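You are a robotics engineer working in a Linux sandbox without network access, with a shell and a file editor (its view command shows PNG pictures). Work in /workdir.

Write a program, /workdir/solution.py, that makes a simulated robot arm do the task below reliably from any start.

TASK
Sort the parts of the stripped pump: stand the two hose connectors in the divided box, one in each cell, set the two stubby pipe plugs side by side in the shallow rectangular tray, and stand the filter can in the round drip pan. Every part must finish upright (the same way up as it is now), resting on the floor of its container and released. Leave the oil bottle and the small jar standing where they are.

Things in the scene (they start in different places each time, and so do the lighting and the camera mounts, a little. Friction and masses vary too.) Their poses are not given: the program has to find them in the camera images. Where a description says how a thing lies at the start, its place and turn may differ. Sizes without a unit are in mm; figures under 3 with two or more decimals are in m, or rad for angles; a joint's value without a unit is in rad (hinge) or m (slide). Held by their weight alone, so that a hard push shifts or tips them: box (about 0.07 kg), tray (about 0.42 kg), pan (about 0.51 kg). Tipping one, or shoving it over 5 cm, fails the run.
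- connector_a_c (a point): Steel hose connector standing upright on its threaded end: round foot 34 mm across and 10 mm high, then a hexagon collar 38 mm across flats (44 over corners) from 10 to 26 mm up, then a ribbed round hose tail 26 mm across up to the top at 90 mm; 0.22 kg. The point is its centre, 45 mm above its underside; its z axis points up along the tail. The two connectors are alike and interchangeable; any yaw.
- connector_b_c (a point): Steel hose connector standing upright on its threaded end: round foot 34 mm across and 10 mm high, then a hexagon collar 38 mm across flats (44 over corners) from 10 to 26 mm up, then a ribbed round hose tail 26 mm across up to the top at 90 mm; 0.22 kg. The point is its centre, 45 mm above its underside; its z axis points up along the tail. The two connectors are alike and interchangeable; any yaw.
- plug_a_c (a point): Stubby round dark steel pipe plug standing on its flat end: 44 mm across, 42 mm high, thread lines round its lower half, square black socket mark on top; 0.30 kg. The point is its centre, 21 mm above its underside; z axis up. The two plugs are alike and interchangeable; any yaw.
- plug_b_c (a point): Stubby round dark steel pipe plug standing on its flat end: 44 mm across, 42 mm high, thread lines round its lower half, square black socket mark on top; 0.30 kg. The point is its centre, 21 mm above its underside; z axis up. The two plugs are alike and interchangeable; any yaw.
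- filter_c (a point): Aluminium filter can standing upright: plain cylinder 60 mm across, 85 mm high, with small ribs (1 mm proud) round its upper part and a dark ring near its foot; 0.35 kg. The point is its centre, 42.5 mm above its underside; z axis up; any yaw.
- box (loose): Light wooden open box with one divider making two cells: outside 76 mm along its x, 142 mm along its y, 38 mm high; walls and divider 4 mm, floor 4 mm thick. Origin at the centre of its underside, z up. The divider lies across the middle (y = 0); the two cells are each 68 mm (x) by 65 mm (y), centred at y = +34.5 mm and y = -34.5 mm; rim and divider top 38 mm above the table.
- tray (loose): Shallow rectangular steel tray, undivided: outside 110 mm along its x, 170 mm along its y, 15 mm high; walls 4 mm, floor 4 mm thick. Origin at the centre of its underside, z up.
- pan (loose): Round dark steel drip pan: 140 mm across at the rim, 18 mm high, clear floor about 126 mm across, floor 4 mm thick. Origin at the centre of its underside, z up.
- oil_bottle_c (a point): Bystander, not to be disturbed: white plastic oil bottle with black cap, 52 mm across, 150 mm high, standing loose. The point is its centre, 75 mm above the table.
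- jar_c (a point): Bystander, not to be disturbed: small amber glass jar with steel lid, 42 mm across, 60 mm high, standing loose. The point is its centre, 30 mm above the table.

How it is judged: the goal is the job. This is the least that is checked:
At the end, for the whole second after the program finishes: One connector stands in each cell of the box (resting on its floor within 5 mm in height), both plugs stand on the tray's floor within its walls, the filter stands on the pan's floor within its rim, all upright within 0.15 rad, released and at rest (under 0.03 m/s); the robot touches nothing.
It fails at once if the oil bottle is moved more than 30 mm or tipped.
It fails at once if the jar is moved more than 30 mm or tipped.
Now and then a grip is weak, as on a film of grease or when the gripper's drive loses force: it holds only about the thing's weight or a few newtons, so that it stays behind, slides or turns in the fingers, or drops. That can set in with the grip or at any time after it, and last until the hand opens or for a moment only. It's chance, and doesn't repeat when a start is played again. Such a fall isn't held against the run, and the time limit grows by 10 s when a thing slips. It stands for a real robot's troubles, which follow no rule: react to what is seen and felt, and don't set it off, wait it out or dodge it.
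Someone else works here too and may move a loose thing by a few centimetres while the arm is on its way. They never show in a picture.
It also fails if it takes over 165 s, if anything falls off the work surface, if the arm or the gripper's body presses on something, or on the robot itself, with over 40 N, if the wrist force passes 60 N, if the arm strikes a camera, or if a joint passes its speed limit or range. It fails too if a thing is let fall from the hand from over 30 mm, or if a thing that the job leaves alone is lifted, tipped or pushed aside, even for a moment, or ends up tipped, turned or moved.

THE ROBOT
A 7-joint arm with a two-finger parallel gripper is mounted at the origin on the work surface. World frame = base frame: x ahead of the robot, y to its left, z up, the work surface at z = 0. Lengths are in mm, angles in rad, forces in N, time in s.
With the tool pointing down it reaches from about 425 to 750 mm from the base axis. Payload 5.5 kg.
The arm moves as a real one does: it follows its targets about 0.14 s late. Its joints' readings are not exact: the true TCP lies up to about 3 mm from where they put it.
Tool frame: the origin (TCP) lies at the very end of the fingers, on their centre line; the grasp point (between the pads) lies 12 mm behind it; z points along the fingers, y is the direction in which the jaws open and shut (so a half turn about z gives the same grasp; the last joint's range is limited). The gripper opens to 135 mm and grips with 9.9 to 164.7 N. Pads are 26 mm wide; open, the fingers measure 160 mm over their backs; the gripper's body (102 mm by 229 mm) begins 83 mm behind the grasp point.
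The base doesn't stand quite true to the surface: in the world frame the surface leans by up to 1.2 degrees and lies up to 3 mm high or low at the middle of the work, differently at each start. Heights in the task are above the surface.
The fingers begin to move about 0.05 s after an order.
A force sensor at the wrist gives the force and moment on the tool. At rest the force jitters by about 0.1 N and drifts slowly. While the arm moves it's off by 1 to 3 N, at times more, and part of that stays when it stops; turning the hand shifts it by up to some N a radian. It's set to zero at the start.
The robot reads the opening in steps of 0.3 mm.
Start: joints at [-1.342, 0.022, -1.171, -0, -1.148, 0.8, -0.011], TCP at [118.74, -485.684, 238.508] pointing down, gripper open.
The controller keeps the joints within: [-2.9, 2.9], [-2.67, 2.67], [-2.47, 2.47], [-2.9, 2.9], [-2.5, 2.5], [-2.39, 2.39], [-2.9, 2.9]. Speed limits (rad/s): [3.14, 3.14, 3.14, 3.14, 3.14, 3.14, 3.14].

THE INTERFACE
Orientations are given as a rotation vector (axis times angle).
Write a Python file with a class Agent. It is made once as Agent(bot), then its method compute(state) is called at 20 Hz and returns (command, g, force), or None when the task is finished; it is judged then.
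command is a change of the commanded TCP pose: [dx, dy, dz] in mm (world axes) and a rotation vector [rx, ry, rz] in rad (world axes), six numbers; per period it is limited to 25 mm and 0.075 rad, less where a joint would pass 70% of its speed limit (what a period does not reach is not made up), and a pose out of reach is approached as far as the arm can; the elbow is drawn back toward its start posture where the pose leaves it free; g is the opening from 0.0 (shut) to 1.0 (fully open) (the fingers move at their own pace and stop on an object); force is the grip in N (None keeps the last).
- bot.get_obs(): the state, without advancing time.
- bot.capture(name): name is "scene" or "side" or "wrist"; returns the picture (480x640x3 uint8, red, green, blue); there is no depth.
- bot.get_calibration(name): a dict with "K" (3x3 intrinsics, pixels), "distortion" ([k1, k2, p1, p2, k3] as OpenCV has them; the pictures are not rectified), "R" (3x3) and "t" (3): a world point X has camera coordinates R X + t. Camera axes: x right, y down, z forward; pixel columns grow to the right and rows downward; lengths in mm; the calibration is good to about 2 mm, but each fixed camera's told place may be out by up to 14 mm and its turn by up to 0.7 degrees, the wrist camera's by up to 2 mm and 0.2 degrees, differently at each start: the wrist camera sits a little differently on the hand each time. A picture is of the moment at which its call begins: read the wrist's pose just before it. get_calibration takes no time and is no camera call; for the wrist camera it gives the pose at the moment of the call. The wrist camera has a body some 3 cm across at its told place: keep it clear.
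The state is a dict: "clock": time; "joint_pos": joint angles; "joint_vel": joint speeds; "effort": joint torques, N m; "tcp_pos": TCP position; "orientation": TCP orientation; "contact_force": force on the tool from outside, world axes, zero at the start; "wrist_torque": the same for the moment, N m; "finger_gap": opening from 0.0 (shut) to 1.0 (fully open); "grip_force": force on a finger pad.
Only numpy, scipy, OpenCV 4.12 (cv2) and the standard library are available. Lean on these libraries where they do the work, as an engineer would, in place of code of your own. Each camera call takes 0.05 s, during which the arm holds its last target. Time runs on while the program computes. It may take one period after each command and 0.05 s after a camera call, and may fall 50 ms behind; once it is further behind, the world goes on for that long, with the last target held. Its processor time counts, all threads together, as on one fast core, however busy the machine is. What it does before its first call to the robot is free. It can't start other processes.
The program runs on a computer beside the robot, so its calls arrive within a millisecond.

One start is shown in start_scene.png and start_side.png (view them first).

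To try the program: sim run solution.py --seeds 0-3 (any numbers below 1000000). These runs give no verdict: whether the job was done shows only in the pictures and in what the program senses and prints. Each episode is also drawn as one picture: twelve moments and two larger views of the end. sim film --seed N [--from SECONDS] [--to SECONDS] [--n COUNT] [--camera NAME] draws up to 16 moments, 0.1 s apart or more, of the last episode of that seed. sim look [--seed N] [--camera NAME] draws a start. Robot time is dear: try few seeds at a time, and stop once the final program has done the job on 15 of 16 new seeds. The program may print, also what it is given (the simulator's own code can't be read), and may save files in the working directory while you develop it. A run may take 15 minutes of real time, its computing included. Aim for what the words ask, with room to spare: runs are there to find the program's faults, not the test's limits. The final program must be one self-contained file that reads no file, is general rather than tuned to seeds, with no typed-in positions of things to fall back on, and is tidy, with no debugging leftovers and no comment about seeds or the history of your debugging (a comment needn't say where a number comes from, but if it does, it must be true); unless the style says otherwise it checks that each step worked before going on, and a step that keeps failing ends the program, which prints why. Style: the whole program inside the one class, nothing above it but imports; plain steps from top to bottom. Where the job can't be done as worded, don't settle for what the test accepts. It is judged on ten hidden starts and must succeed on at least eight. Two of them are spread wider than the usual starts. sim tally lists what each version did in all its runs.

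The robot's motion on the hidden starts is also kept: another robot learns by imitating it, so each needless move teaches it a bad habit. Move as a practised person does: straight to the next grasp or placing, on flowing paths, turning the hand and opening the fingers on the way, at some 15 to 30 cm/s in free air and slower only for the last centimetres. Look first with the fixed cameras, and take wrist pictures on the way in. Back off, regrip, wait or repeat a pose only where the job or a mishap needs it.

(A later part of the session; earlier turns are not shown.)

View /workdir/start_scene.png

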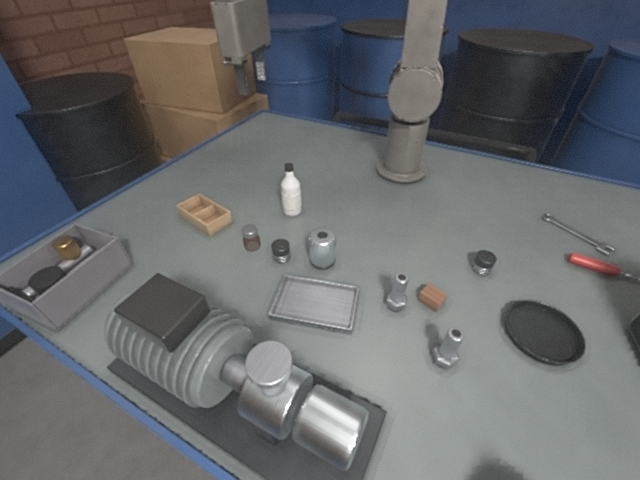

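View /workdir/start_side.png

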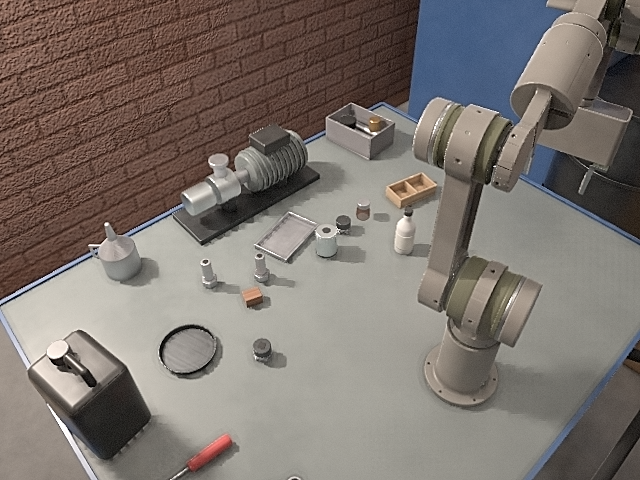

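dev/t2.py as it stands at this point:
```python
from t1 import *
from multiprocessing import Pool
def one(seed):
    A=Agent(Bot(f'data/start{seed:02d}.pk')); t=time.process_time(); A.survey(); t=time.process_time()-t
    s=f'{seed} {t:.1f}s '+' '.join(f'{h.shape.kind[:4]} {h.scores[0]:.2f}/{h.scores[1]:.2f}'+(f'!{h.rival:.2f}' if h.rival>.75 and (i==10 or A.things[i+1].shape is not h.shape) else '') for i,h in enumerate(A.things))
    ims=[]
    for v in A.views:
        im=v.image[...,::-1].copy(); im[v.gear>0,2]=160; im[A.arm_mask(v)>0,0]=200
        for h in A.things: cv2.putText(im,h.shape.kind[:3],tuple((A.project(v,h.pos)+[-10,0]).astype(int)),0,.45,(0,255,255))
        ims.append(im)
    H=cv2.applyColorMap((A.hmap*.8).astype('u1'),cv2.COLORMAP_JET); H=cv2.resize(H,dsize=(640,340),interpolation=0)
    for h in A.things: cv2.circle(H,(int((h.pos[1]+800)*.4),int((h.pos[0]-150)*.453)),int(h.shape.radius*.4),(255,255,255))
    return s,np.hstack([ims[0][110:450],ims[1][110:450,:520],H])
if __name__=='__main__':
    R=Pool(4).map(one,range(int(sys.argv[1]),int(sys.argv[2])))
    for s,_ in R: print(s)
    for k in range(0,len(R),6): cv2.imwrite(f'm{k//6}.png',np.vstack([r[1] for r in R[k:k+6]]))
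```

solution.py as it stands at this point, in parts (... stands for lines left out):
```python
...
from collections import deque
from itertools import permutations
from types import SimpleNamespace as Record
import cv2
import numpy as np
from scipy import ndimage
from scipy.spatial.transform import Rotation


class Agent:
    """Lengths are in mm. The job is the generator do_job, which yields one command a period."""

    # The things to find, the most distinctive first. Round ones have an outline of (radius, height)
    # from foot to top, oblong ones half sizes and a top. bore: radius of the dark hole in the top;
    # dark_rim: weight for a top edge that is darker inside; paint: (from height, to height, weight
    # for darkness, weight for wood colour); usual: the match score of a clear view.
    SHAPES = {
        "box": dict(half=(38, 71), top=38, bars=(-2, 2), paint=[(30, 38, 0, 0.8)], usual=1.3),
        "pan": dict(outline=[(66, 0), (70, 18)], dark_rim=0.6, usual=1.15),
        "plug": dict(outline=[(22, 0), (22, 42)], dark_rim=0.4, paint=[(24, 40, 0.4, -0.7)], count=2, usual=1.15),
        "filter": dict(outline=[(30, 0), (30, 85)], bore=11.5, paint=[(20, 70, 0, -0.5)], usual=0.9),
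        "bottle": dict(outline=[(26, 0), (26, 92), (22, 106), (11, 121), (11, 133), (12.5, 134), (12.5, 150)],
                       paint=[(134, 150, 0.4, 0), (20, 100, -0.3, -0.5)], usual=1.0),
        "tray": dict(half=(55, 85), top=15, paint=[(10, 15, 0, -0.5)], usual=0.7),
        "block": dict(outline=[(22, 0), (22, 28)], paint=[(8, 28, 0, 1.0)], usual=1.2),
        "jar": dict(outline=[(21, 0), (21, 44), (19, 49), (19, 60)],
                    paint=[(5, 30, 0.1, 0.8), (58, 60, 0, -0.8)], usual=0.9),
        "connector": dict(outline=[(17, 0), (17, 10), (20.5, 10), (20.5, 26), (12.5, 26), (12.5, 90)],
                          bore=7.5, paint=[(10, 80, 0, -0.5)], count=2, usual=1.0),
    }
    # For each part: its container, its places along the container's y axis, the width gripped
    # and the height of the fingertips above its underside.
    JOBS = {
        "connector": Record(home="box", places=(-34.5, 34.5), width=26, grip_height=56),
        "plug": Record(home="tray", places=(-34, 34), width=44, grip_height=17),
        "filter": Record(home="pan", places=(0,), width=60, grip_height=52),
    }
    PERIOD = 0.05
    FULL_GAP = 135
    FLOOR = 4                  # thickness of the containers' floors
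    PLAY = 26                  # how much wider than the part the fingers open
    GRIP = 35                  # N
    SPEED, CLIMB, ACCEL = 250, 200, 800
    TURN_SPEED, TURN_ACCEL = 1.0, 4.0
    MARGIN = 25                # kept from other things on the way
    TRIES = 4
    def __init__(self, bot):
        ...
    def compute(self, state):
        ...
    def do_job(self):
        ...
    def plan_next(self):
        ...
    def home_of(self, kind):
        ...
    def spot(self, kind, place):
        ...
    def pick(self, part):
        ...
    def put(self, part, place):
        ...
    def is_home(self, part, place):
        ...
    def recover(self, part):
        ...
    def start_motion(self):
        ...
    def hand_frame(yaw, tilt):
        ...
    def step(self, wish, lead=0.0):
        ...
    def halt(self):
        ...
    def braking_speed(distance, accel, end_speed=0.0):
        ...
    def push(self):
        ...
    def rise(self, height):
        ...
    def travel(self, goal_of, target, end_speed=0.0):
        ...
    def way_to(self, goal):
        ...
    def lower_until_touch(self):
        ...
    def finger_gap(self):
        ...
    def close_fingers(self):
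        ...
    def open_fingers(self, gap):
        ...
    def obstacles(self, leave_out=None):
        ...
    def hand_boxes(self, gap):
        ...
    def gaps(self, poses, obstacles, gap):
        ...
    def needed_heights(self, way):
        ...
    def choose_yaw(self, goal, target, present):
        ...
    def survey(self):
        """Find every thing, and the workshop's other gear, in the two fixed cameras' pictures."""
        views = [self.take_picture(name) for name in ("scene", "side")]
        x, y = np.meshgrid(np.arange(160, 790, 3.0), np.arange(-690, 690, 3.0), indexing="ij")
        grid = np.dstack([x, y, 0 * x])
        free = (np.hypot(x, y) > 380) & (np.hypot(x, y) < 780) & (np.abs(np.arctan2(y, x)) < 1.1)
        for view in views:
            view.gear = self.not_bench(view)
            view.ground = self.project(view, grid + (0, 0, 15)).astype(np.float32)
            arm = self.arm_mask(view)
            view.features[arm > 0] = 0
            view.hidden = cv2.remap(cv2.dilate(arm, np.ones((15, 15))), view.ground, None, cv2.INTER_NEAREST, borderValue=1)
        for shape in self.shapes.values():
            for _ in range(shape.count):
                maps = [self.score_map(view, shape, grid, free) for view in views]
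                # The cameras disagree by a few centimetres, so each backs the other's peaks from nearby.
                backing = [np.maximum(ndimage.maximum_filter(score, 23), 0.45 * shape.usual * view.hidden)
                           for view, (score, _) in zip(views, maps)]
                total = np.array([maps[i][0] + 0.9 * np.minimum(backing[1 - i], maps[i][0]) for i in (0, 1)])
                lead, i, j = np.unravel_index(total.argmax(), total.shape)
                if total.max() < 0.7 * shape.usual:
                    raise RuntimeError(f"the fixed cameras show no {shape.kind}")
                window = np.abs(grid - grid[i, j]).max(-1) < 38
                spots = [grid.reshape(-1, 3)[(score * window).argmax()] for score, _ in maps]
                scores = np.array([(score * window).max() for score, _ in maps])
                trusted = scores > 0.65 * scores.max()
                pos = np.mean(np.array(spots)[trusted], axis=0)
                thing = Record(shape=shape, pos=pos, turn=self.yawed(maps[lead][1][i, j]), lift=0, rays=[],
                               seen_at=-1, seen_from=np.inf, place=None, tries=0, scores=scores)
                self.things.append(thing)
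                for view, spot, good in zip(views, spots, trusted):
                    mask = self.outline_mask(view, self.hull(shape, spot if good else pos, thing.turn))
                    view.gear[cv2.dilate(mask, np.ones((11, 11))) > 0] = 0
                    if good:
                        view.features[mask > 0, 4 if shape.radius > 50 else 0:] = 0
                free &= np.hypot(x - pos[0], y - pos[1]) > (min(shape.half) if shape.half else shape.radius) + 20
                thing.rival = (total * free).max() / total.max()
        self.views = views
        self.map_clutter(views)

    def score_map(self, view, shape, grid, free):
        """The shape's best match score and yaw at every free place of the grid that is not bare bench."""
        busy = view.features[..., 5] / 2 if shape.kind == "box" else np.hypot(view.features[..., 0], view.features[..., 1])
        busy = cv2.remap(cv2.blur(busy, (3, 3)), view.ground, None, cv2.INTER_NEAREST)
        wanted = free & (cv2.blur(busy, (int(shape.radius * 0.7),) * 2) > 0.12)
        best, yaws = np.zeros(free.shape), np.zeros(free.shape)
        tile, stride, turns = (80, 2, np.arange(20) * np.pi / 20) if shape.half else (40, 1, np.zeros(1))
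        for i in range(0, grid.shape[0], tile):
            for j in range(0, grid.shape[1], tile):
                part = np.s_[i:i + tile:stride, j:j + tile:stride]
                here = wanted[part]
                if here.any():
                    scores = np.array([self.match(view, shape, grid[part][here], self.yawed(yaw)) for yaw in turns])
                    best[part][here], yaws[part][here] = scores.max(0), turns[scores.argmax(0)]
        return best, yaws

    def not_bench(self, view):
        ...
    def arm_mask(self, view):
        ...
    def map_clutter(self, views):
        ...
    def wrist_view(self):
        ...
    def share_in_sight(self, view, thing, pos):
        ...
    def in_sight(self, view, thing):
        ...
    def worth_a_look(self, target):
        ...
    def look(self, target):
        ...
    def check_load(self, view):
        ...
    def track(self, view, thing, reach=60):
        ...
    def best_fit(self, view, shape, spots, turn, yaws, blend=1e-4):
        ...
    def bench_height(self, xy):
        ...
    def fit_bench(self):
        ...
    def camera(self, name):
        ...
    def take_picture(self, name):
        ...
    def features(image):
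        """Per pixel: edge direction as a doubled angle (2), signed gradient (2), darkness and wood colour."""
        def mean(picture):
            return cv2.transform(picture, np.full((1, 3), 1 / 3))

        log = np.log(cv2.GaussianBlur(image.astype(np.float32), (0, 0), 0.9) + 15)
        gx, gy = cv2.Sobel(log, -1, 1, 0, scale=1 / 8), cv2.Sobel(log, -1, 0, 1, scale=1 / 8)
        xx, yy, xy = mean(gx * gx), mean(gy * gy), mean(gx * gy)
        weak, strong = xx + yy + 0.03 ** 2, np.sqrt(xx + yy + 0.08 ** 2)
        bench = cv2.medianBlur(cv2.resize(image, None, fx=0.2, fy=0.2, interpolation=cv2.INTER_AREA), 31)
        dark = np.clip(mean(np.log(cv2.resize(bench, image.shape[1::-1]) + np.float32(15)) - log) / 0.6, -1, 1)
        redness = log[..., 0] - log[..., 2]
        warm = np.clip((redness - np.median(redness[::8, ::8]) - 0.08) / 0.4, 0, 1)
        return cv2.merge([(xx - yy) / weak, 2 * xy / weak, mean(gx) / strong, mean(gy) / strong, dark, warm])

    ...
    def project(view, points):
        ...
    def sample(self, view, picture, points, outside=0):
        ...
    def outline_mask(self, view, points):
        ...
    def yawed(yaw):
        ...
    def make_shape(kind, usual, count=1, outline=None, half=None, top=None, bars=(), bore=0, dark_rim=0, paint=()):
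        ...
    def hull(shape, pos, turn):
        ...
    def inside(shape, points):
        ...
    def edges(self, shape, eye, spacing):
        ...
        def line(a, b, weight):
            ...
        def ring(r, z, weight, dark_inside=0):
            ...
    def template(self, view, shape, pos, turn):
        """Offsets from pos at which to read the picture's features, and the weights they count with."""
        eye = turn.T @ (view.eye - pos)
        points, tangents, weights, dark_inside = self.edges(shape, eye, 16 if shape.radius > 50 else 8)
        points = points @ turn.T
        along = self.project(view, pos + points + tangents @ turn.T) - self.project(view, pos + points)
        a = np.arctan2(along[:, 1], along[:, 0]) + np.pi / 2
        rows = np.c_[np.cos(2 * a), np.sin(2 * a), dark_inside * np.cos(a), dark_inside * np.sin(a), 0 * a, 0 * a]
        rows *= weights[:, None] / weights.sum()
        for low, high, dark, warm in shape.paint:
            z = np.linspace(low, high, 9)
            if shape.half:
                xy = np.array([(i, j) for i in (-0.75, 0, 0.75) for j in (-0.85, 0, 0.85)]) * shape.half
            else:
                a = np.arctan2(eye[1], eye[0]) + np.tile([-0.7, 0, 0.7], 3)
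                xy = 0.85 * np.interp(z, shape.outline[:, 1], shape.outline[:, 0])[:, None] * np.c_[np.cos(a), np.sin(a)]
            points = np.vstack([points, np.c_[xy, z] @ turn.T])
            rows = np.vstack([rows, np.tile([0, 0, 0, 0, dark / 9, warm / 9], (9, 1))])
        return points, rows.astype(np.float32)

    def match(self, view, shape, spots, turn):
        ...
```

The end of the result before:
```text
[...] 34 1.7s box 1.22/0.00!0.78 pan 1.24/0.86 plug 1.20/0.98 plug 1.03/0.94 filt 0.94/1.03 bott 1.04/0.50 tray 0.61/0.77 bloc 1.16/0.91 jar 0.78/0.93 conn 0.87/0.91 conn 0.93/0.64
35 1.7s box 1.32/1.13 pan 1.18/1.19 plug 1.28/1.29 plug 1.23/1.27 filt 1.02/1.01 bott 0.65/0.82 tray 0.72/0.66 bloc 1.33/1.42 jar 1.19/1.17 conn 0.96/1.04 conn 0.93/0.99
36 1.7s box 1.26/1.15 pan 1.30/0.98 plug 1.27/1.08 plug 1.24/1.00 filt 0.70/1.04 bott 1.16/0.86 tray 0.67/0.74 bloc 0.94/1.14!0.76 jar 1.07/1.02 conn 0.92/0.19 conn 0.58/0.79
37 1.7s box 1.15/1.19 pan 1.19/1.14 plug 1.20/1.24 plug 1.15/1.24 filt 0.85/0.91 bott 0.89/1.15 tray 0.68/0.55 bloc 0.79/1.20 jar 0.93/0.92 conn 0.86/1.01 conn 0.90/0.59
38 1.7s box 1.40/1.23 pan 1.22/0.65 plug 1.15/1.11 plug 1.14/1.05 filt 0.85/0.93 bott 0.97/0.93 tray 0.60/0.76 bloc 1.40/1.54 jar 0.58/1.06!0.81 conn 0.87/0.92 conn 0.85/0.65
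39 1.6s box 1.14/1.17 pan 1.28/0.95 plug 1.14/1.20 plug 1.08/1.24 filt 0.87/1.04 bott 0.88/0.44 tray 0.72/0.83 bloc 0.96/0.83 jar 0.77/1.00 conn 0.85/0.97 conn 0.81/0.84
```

```bash
cd /workdir; sed -i "s/range(int(sys.argv\[1\]),int(sys.argv\[2\]))/[int(a) for a in sys.argv[1:]]/" dev/t2.py; python3 dev/t2.py 19 20 27 31 12 16 8 1 21 34 36 23 >/dev/null
```

View /workdir/m0.png

View /workdir/m1.png

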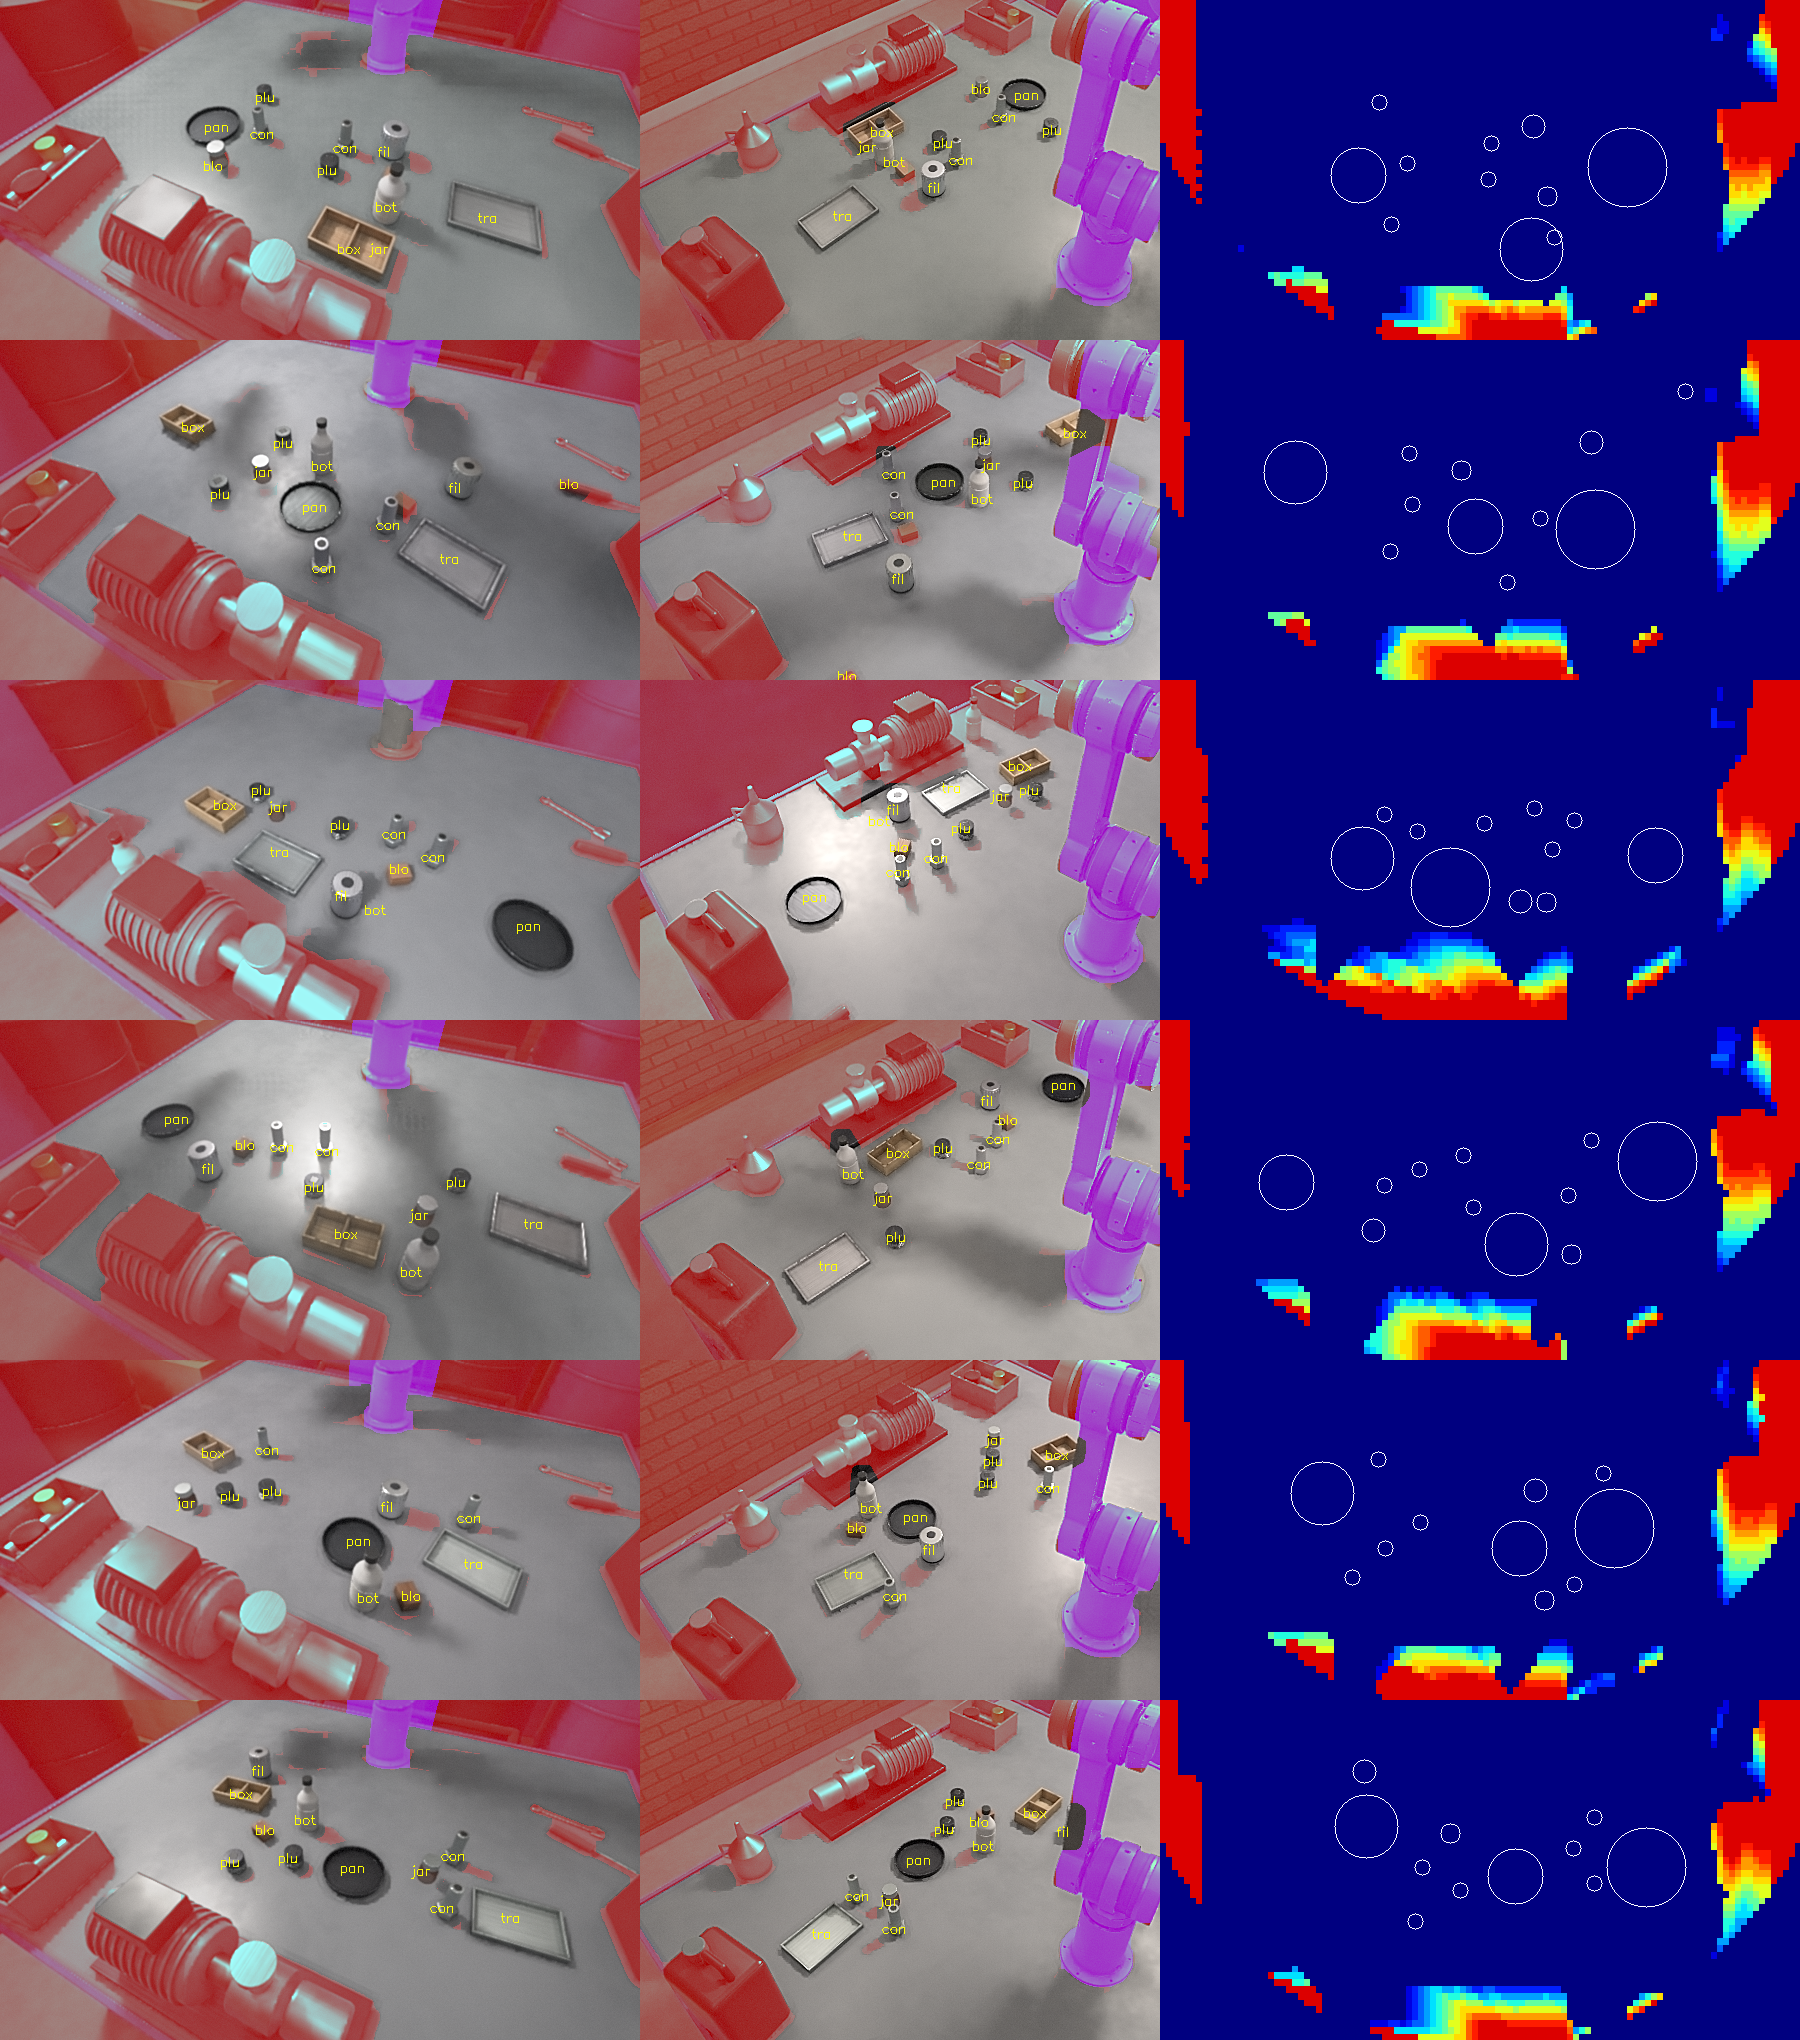

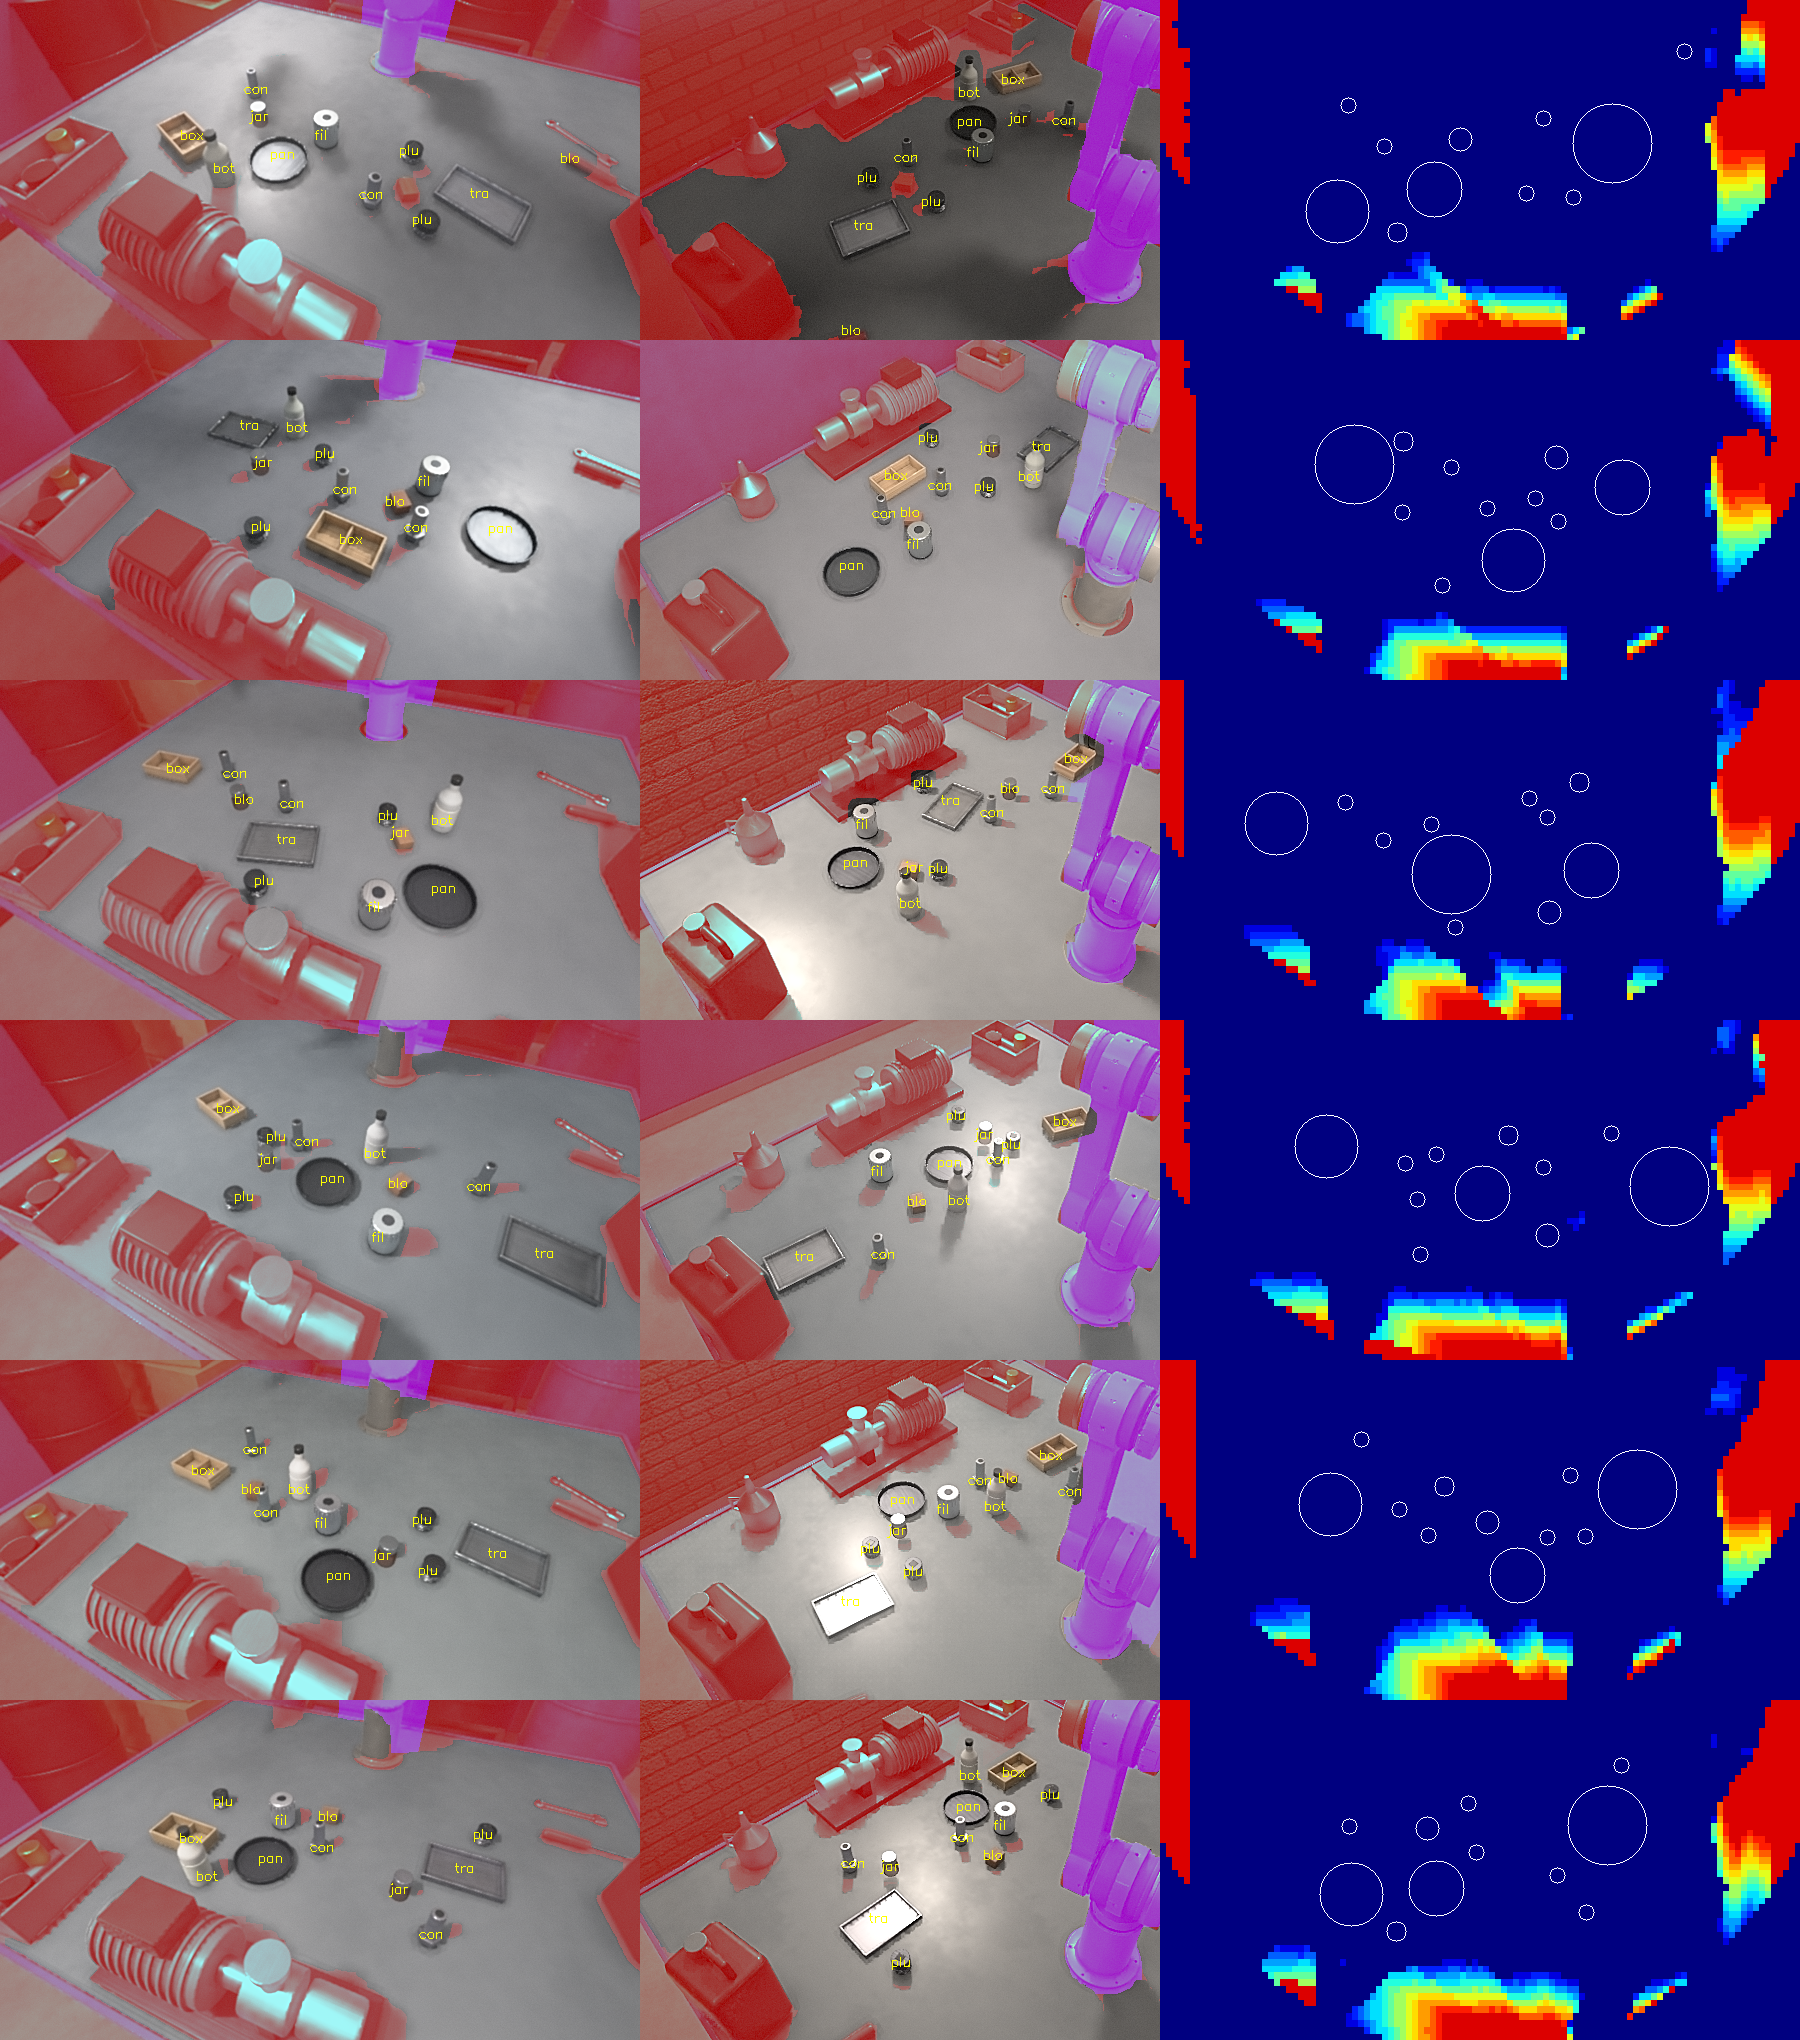

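```bash
cd /workdir; python3 - <<'E'
s=open('solution.py').read()
def rep(a,b,n=1):
    global s
    assert s.count(a)>=1,a
    s=s.replace(a,b)
a=s.index('    # The things to find'); b=s.index('    # For each part: its')
s=s[:a]+'''    # The things to find, the most distinctive first. Round ones have an outline of (radius, height)
    # from foot to top, oblong ones half sizes and a top. bore: radius of the dark hole in the top;
    # dark_rim: weight for a top edge that is darker inside; paint: (from height, to height, weights
    # for darkness, amber and wood colour); usual: the match score of a clear view.
    SHAPES = {
        "box": dict(half=(38, 71), top=38, bars=(-2, 2), paint=[(30, 38, 0, 0, 0.7)], usual=1.2),
        "pan": dict(outline=[(66, 0), (70, 18)], dark_rim=0.6, usual=1.15),
        "plug": dict(outline=[(22, 0), (22, 42)], dark_rim=0.4, paint=[(24, 40, 0.4, -0.5, 0)], count=2, usual=1.15),
        "filter": dict(outline=[(30, 0), (30, 85)], bore=11.5, paint=[(20, 70, 0, -0.4, 0)], usual=0.9),
        "bottle": dict(outline=[(26, 0), (26, 92), (22, 106), (11, 121), (11, 133), (12.5, 134), (12.5, 150)],
                       paint=[(134, 150, 0.4, 0, 0), (20, 100, -0.3, -0.2, -0.3)], usual=1.0),
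        "tray": dict(half=(55, 85), top=15, paint=[(10, 15, 0, 0, -0.5)], usual=0.7),
        "block": dict(outline=[(22, 0), (22, 28)], paint=[(8, 28, 0, 0, 1.0)], usual=1.2),
        "jar": dict(outline=[(21, 0), (21, 44), (19, 49), (19, 60)],
                    paint=[(5, 30, 0.1, 0.6, -0.3), (58, 60, 0, -0.4, 0)], usual=0.9),
        "connector": dict(outline=[(17, 0), (17, 10), (20.5, 10), (20.5, 26), (12.5, 26), (12.5, 90)],
                          bore=7.5, paint=[(10, 80, 0, -0.4, 0)], count=2, usual=1.0),
    }
    BYSTANDERS = ("bottle", "block", "jar")
'''+s[b:]
rep('''        redness = log[..., 0] - log[..., 2]
        warm = np.clip((redness - np.median(redness[::8, ::8]) - 0.08) / 0.4, 0, 1)
        return cv2.merge([(xx - yy) / weak, 2 * xy / weak, mean(gx) / strong, mean(gy) / strong, dark, warm])''',
'''        red, yellow = (hue - np.median(hue[::8, ::8]) for hue in (log[..., 0] - log[..., 1], log[..., 1] - log[..., 2]))
        amber = np.clip(np.minimum(red - 0.04, 0.65 - red) / 0.14, 0, 1)
        wood = np.clip(np.minimum(yellow - 0.05, 2 * red) / 0.18, 0, 1)
        return cv2.merge([(xx - yy) / weak, 2 * xy / weak, mean(gx) / strong, mean(gy) / strong, dark, amber, wood])''')
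rep("darkness and wood colour.\"\"\"","darkness, amber and wood colour.\"\"\"")
rep("0 * a, 0 * a]\n        rows","np.zeros((len(a), 3))]\n        rows")
rep("for low, high, dark, warm in","for low, high, *colour in")
rep("np.tile([0, 0, 0, 0, dark / 9, warm / 9], (9, 1))","np.tile([0, 0, 0, 0, *colour], (9, 1)) / 9")
rep("view.features[..., 5] / 2 if","view.features[..., 6] if")
rep("np.arange(160, 790, 3.0)","np.arange(160, 850, 3.0)")
rep("free = (np.hypot(x, y) > 380) & (np.hypot(x, y) < 780) & (np.abs(np.arctan2(y, x)) < 1.1)","free = (np.hypot(x, y) > 350) & (np.abs(np.arctan2(y, x)) < 1.1)")
rep("maps = [self.score_map(view, shape, grid, free) for view in views]","within = np.hypot(x, y) < (860 if shape.kind in self.BYSTANDERS else 785)\n                maps = [self.score_map(view, shape, grid, free & within) for view in views]")
open('solution.py','w').write(s)
E
python3 dev/t2.py $(seq 0 39) | sed 's/box.*bott/bott/; s/conn.*//' ; python3 dev/t2.py 19 20 27 8 21 1 >/dev/null
```

View /workdir/m0.png

```text
0 1.8s bott 0.81/1.18 tray 0.78/0.64 bloc 0.92/1.20 jar 0.91/1.13 
1 1.7s bott 0.80/1.16 tray 0.54/0.35 bloc 1.12/0.82!0.81 jar 1.10/1.25 
2 1.9s bott 0.95/0.89 tray 0.65/0.65 bloc 1.31/1.47 jar 1.10/0.90 
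3 1.8s bott 1.16/0.98 tray 0.72/0.69 bloc 1.26/1.13 jar 1.02/0.72 
4 2.0s bott 0.90/1.01 tray 0.70/0.53 bloc 0.78/0.89!0.76 jar 1.21/1.23 
5 1.9s bott 0.66/1.19 tray 0.78/0.69 bloc 1.27/1.21 jar 0.87/0.93 
6 1.8s bott 0.48/1.12 tray 0.80/0.65 bloc 1.00/1.33 jar 1.07/1.08 
7 1.7s bott 0.80/0.88 tray 0.62/0.76 bloc 0.95/1.10 jar 1.05/0.74 
8 1.8s bott 0.64/0.98 tray 0.60/0.67 bloc 0.78/0.78!0.89 jar 1.20/1.11 
9 1.9s bott 1.04/1.17 tray 0.72/0.42 bloc 1.12/1.03 jar 1.03/1.02 
10 1.7s bott 0.76/0.99 tray 0.72/0.60 bloc 0.79/0.71!0.75 jar 1.00/1.12 
11 1.8s bott 0.83/0.74 tray 0.68/0.60 bloc 1.40/0.98 jar 1.33/0.86 
12 1.7s bott 0.39/0.84!0.79 tray 0.58/0.65 bloc 1.31/1.26 jar 1.17/1.20 
13 1.7s bott 0.92/0.75 tray 0.55/0.25!0.79 bloc 0.99/0.96 jar 0.95/0.38 
14 1.8s bott 1.04/0.82 tray 0.56/0.79 bloc 0.77/0.96 jar 0.94/1.05 
15 1.8s bott 0.82/0.81 tray 0.61/0.00!0.78 bloc 1.14/1.18 jar 1.04/1.04 
16 1.8s bott 0.76/0.72 tray 0.67/0.73 bloc 1.28/0.24 jar 1.07/0.96 
17 1.8s bott 0.84/1.12 tray 0.67/0.67 bloc 1.04/1.13 jar 0.98/1.09 
18 1.8s bott 0.84/0.86 tray 0.66/0.58 bloc 0.79/1.13 jar 1.04/1.03 
19 1.7s bott 0.93/0.52 tray 0.67/0.72 bloc 0.13/1.11!0.89 jar 1.20/0.97 
20 1.9s bott 0.94/0.90 tray 0.63/0.69 bloc 0.75/1.08 jar 1.32/0.57 
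21 1.8s bott 1.13/0.67!0.76 tray 0.66/0.70 bloc 1.28/0.55!0.87 jar 1.21/1.21 
22 1.8s bott 1.09/0.87 tray 0.53/0.60 bloc 0.83/0.70 jar 0.95/0.80 
23 1.8s bott 0.49/0.83!0.75 tray 0.55/0.80 bloc 1.17/1.01 jar 1.18/1.20 
24 1.7s bott 1.06/1.11 tray 0.67/0.55 bloc 0.93/1.35 jar 1.04/1.16 
25 1.8s bott 0.96/0.84 tray 0.69/0.79 bloc 1.23/0.52 jar 0.91/1.00 
26 1.9s bott 0.94/1.06 tray 0.81/0.74 bloc 1.00/1.32 jar 1.14/1.11 
27 1.8s bott 0.49/0.74!0.79 tray 0.57/0.69 bloc 1.23/0.86 jar 0.97/1.28 
28 1.8s bott 1.04/0.97 tray 0.60/0.70 bloc 0.97/1.39 jar 1.17/1.33 
29 2.0s bott 1.05/0.91 tray 0.64/0.44!0.77 bloc 1.18/1.03 jar 1.11/0.95 
30 1.8s bott 0.92/0.82 tray 0.62/0.63 bloc 1.32/1.30 jar 1.04/1.21 
31 1.9s bott 0.90/0.89 tray 0.67/0.65 bloc 0.57/0.91!0.84 jar 1.14/1.37 
32 1.8s bott 0.94/0.58 tray 0.69/0.67 bloc 1.00/0.88 jar 1.19/1.08 
33 1.8s bott 0.82/1.02 tray 0.74/0.63 bloc 0.95/0.53!0.81 jar 1.13/1.10 
34 1.8s bott 1.04/0.50 tray 0.61/0.77 bloc 1.00/0.74 jar 0.95/1.04 
35 1.9s bott 0.65/0.82!0.83 tray 0.72/0.66 bloc 1.15/1.24 jar 1.38/1.31 
36 1.8s bott 1.16/0.86 tray 0.67/0.74 bloc 0.82/0.97 jar 1.17/1.13 
37 1.7s bott 0.89/1.15 tray 0.68/0.55 bloc 0.69/1.10 jar 1.07/1.08 
38 1.8s bott 0.97/0.93 tray 0.60/0.76 bloc 1.27/1.48 jar 0.65/1.25 
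39 1.7s bott 0.88/0.44 tray 0.72/0.83 bloc 0.80/0.68 jar 0.90/1.08
```

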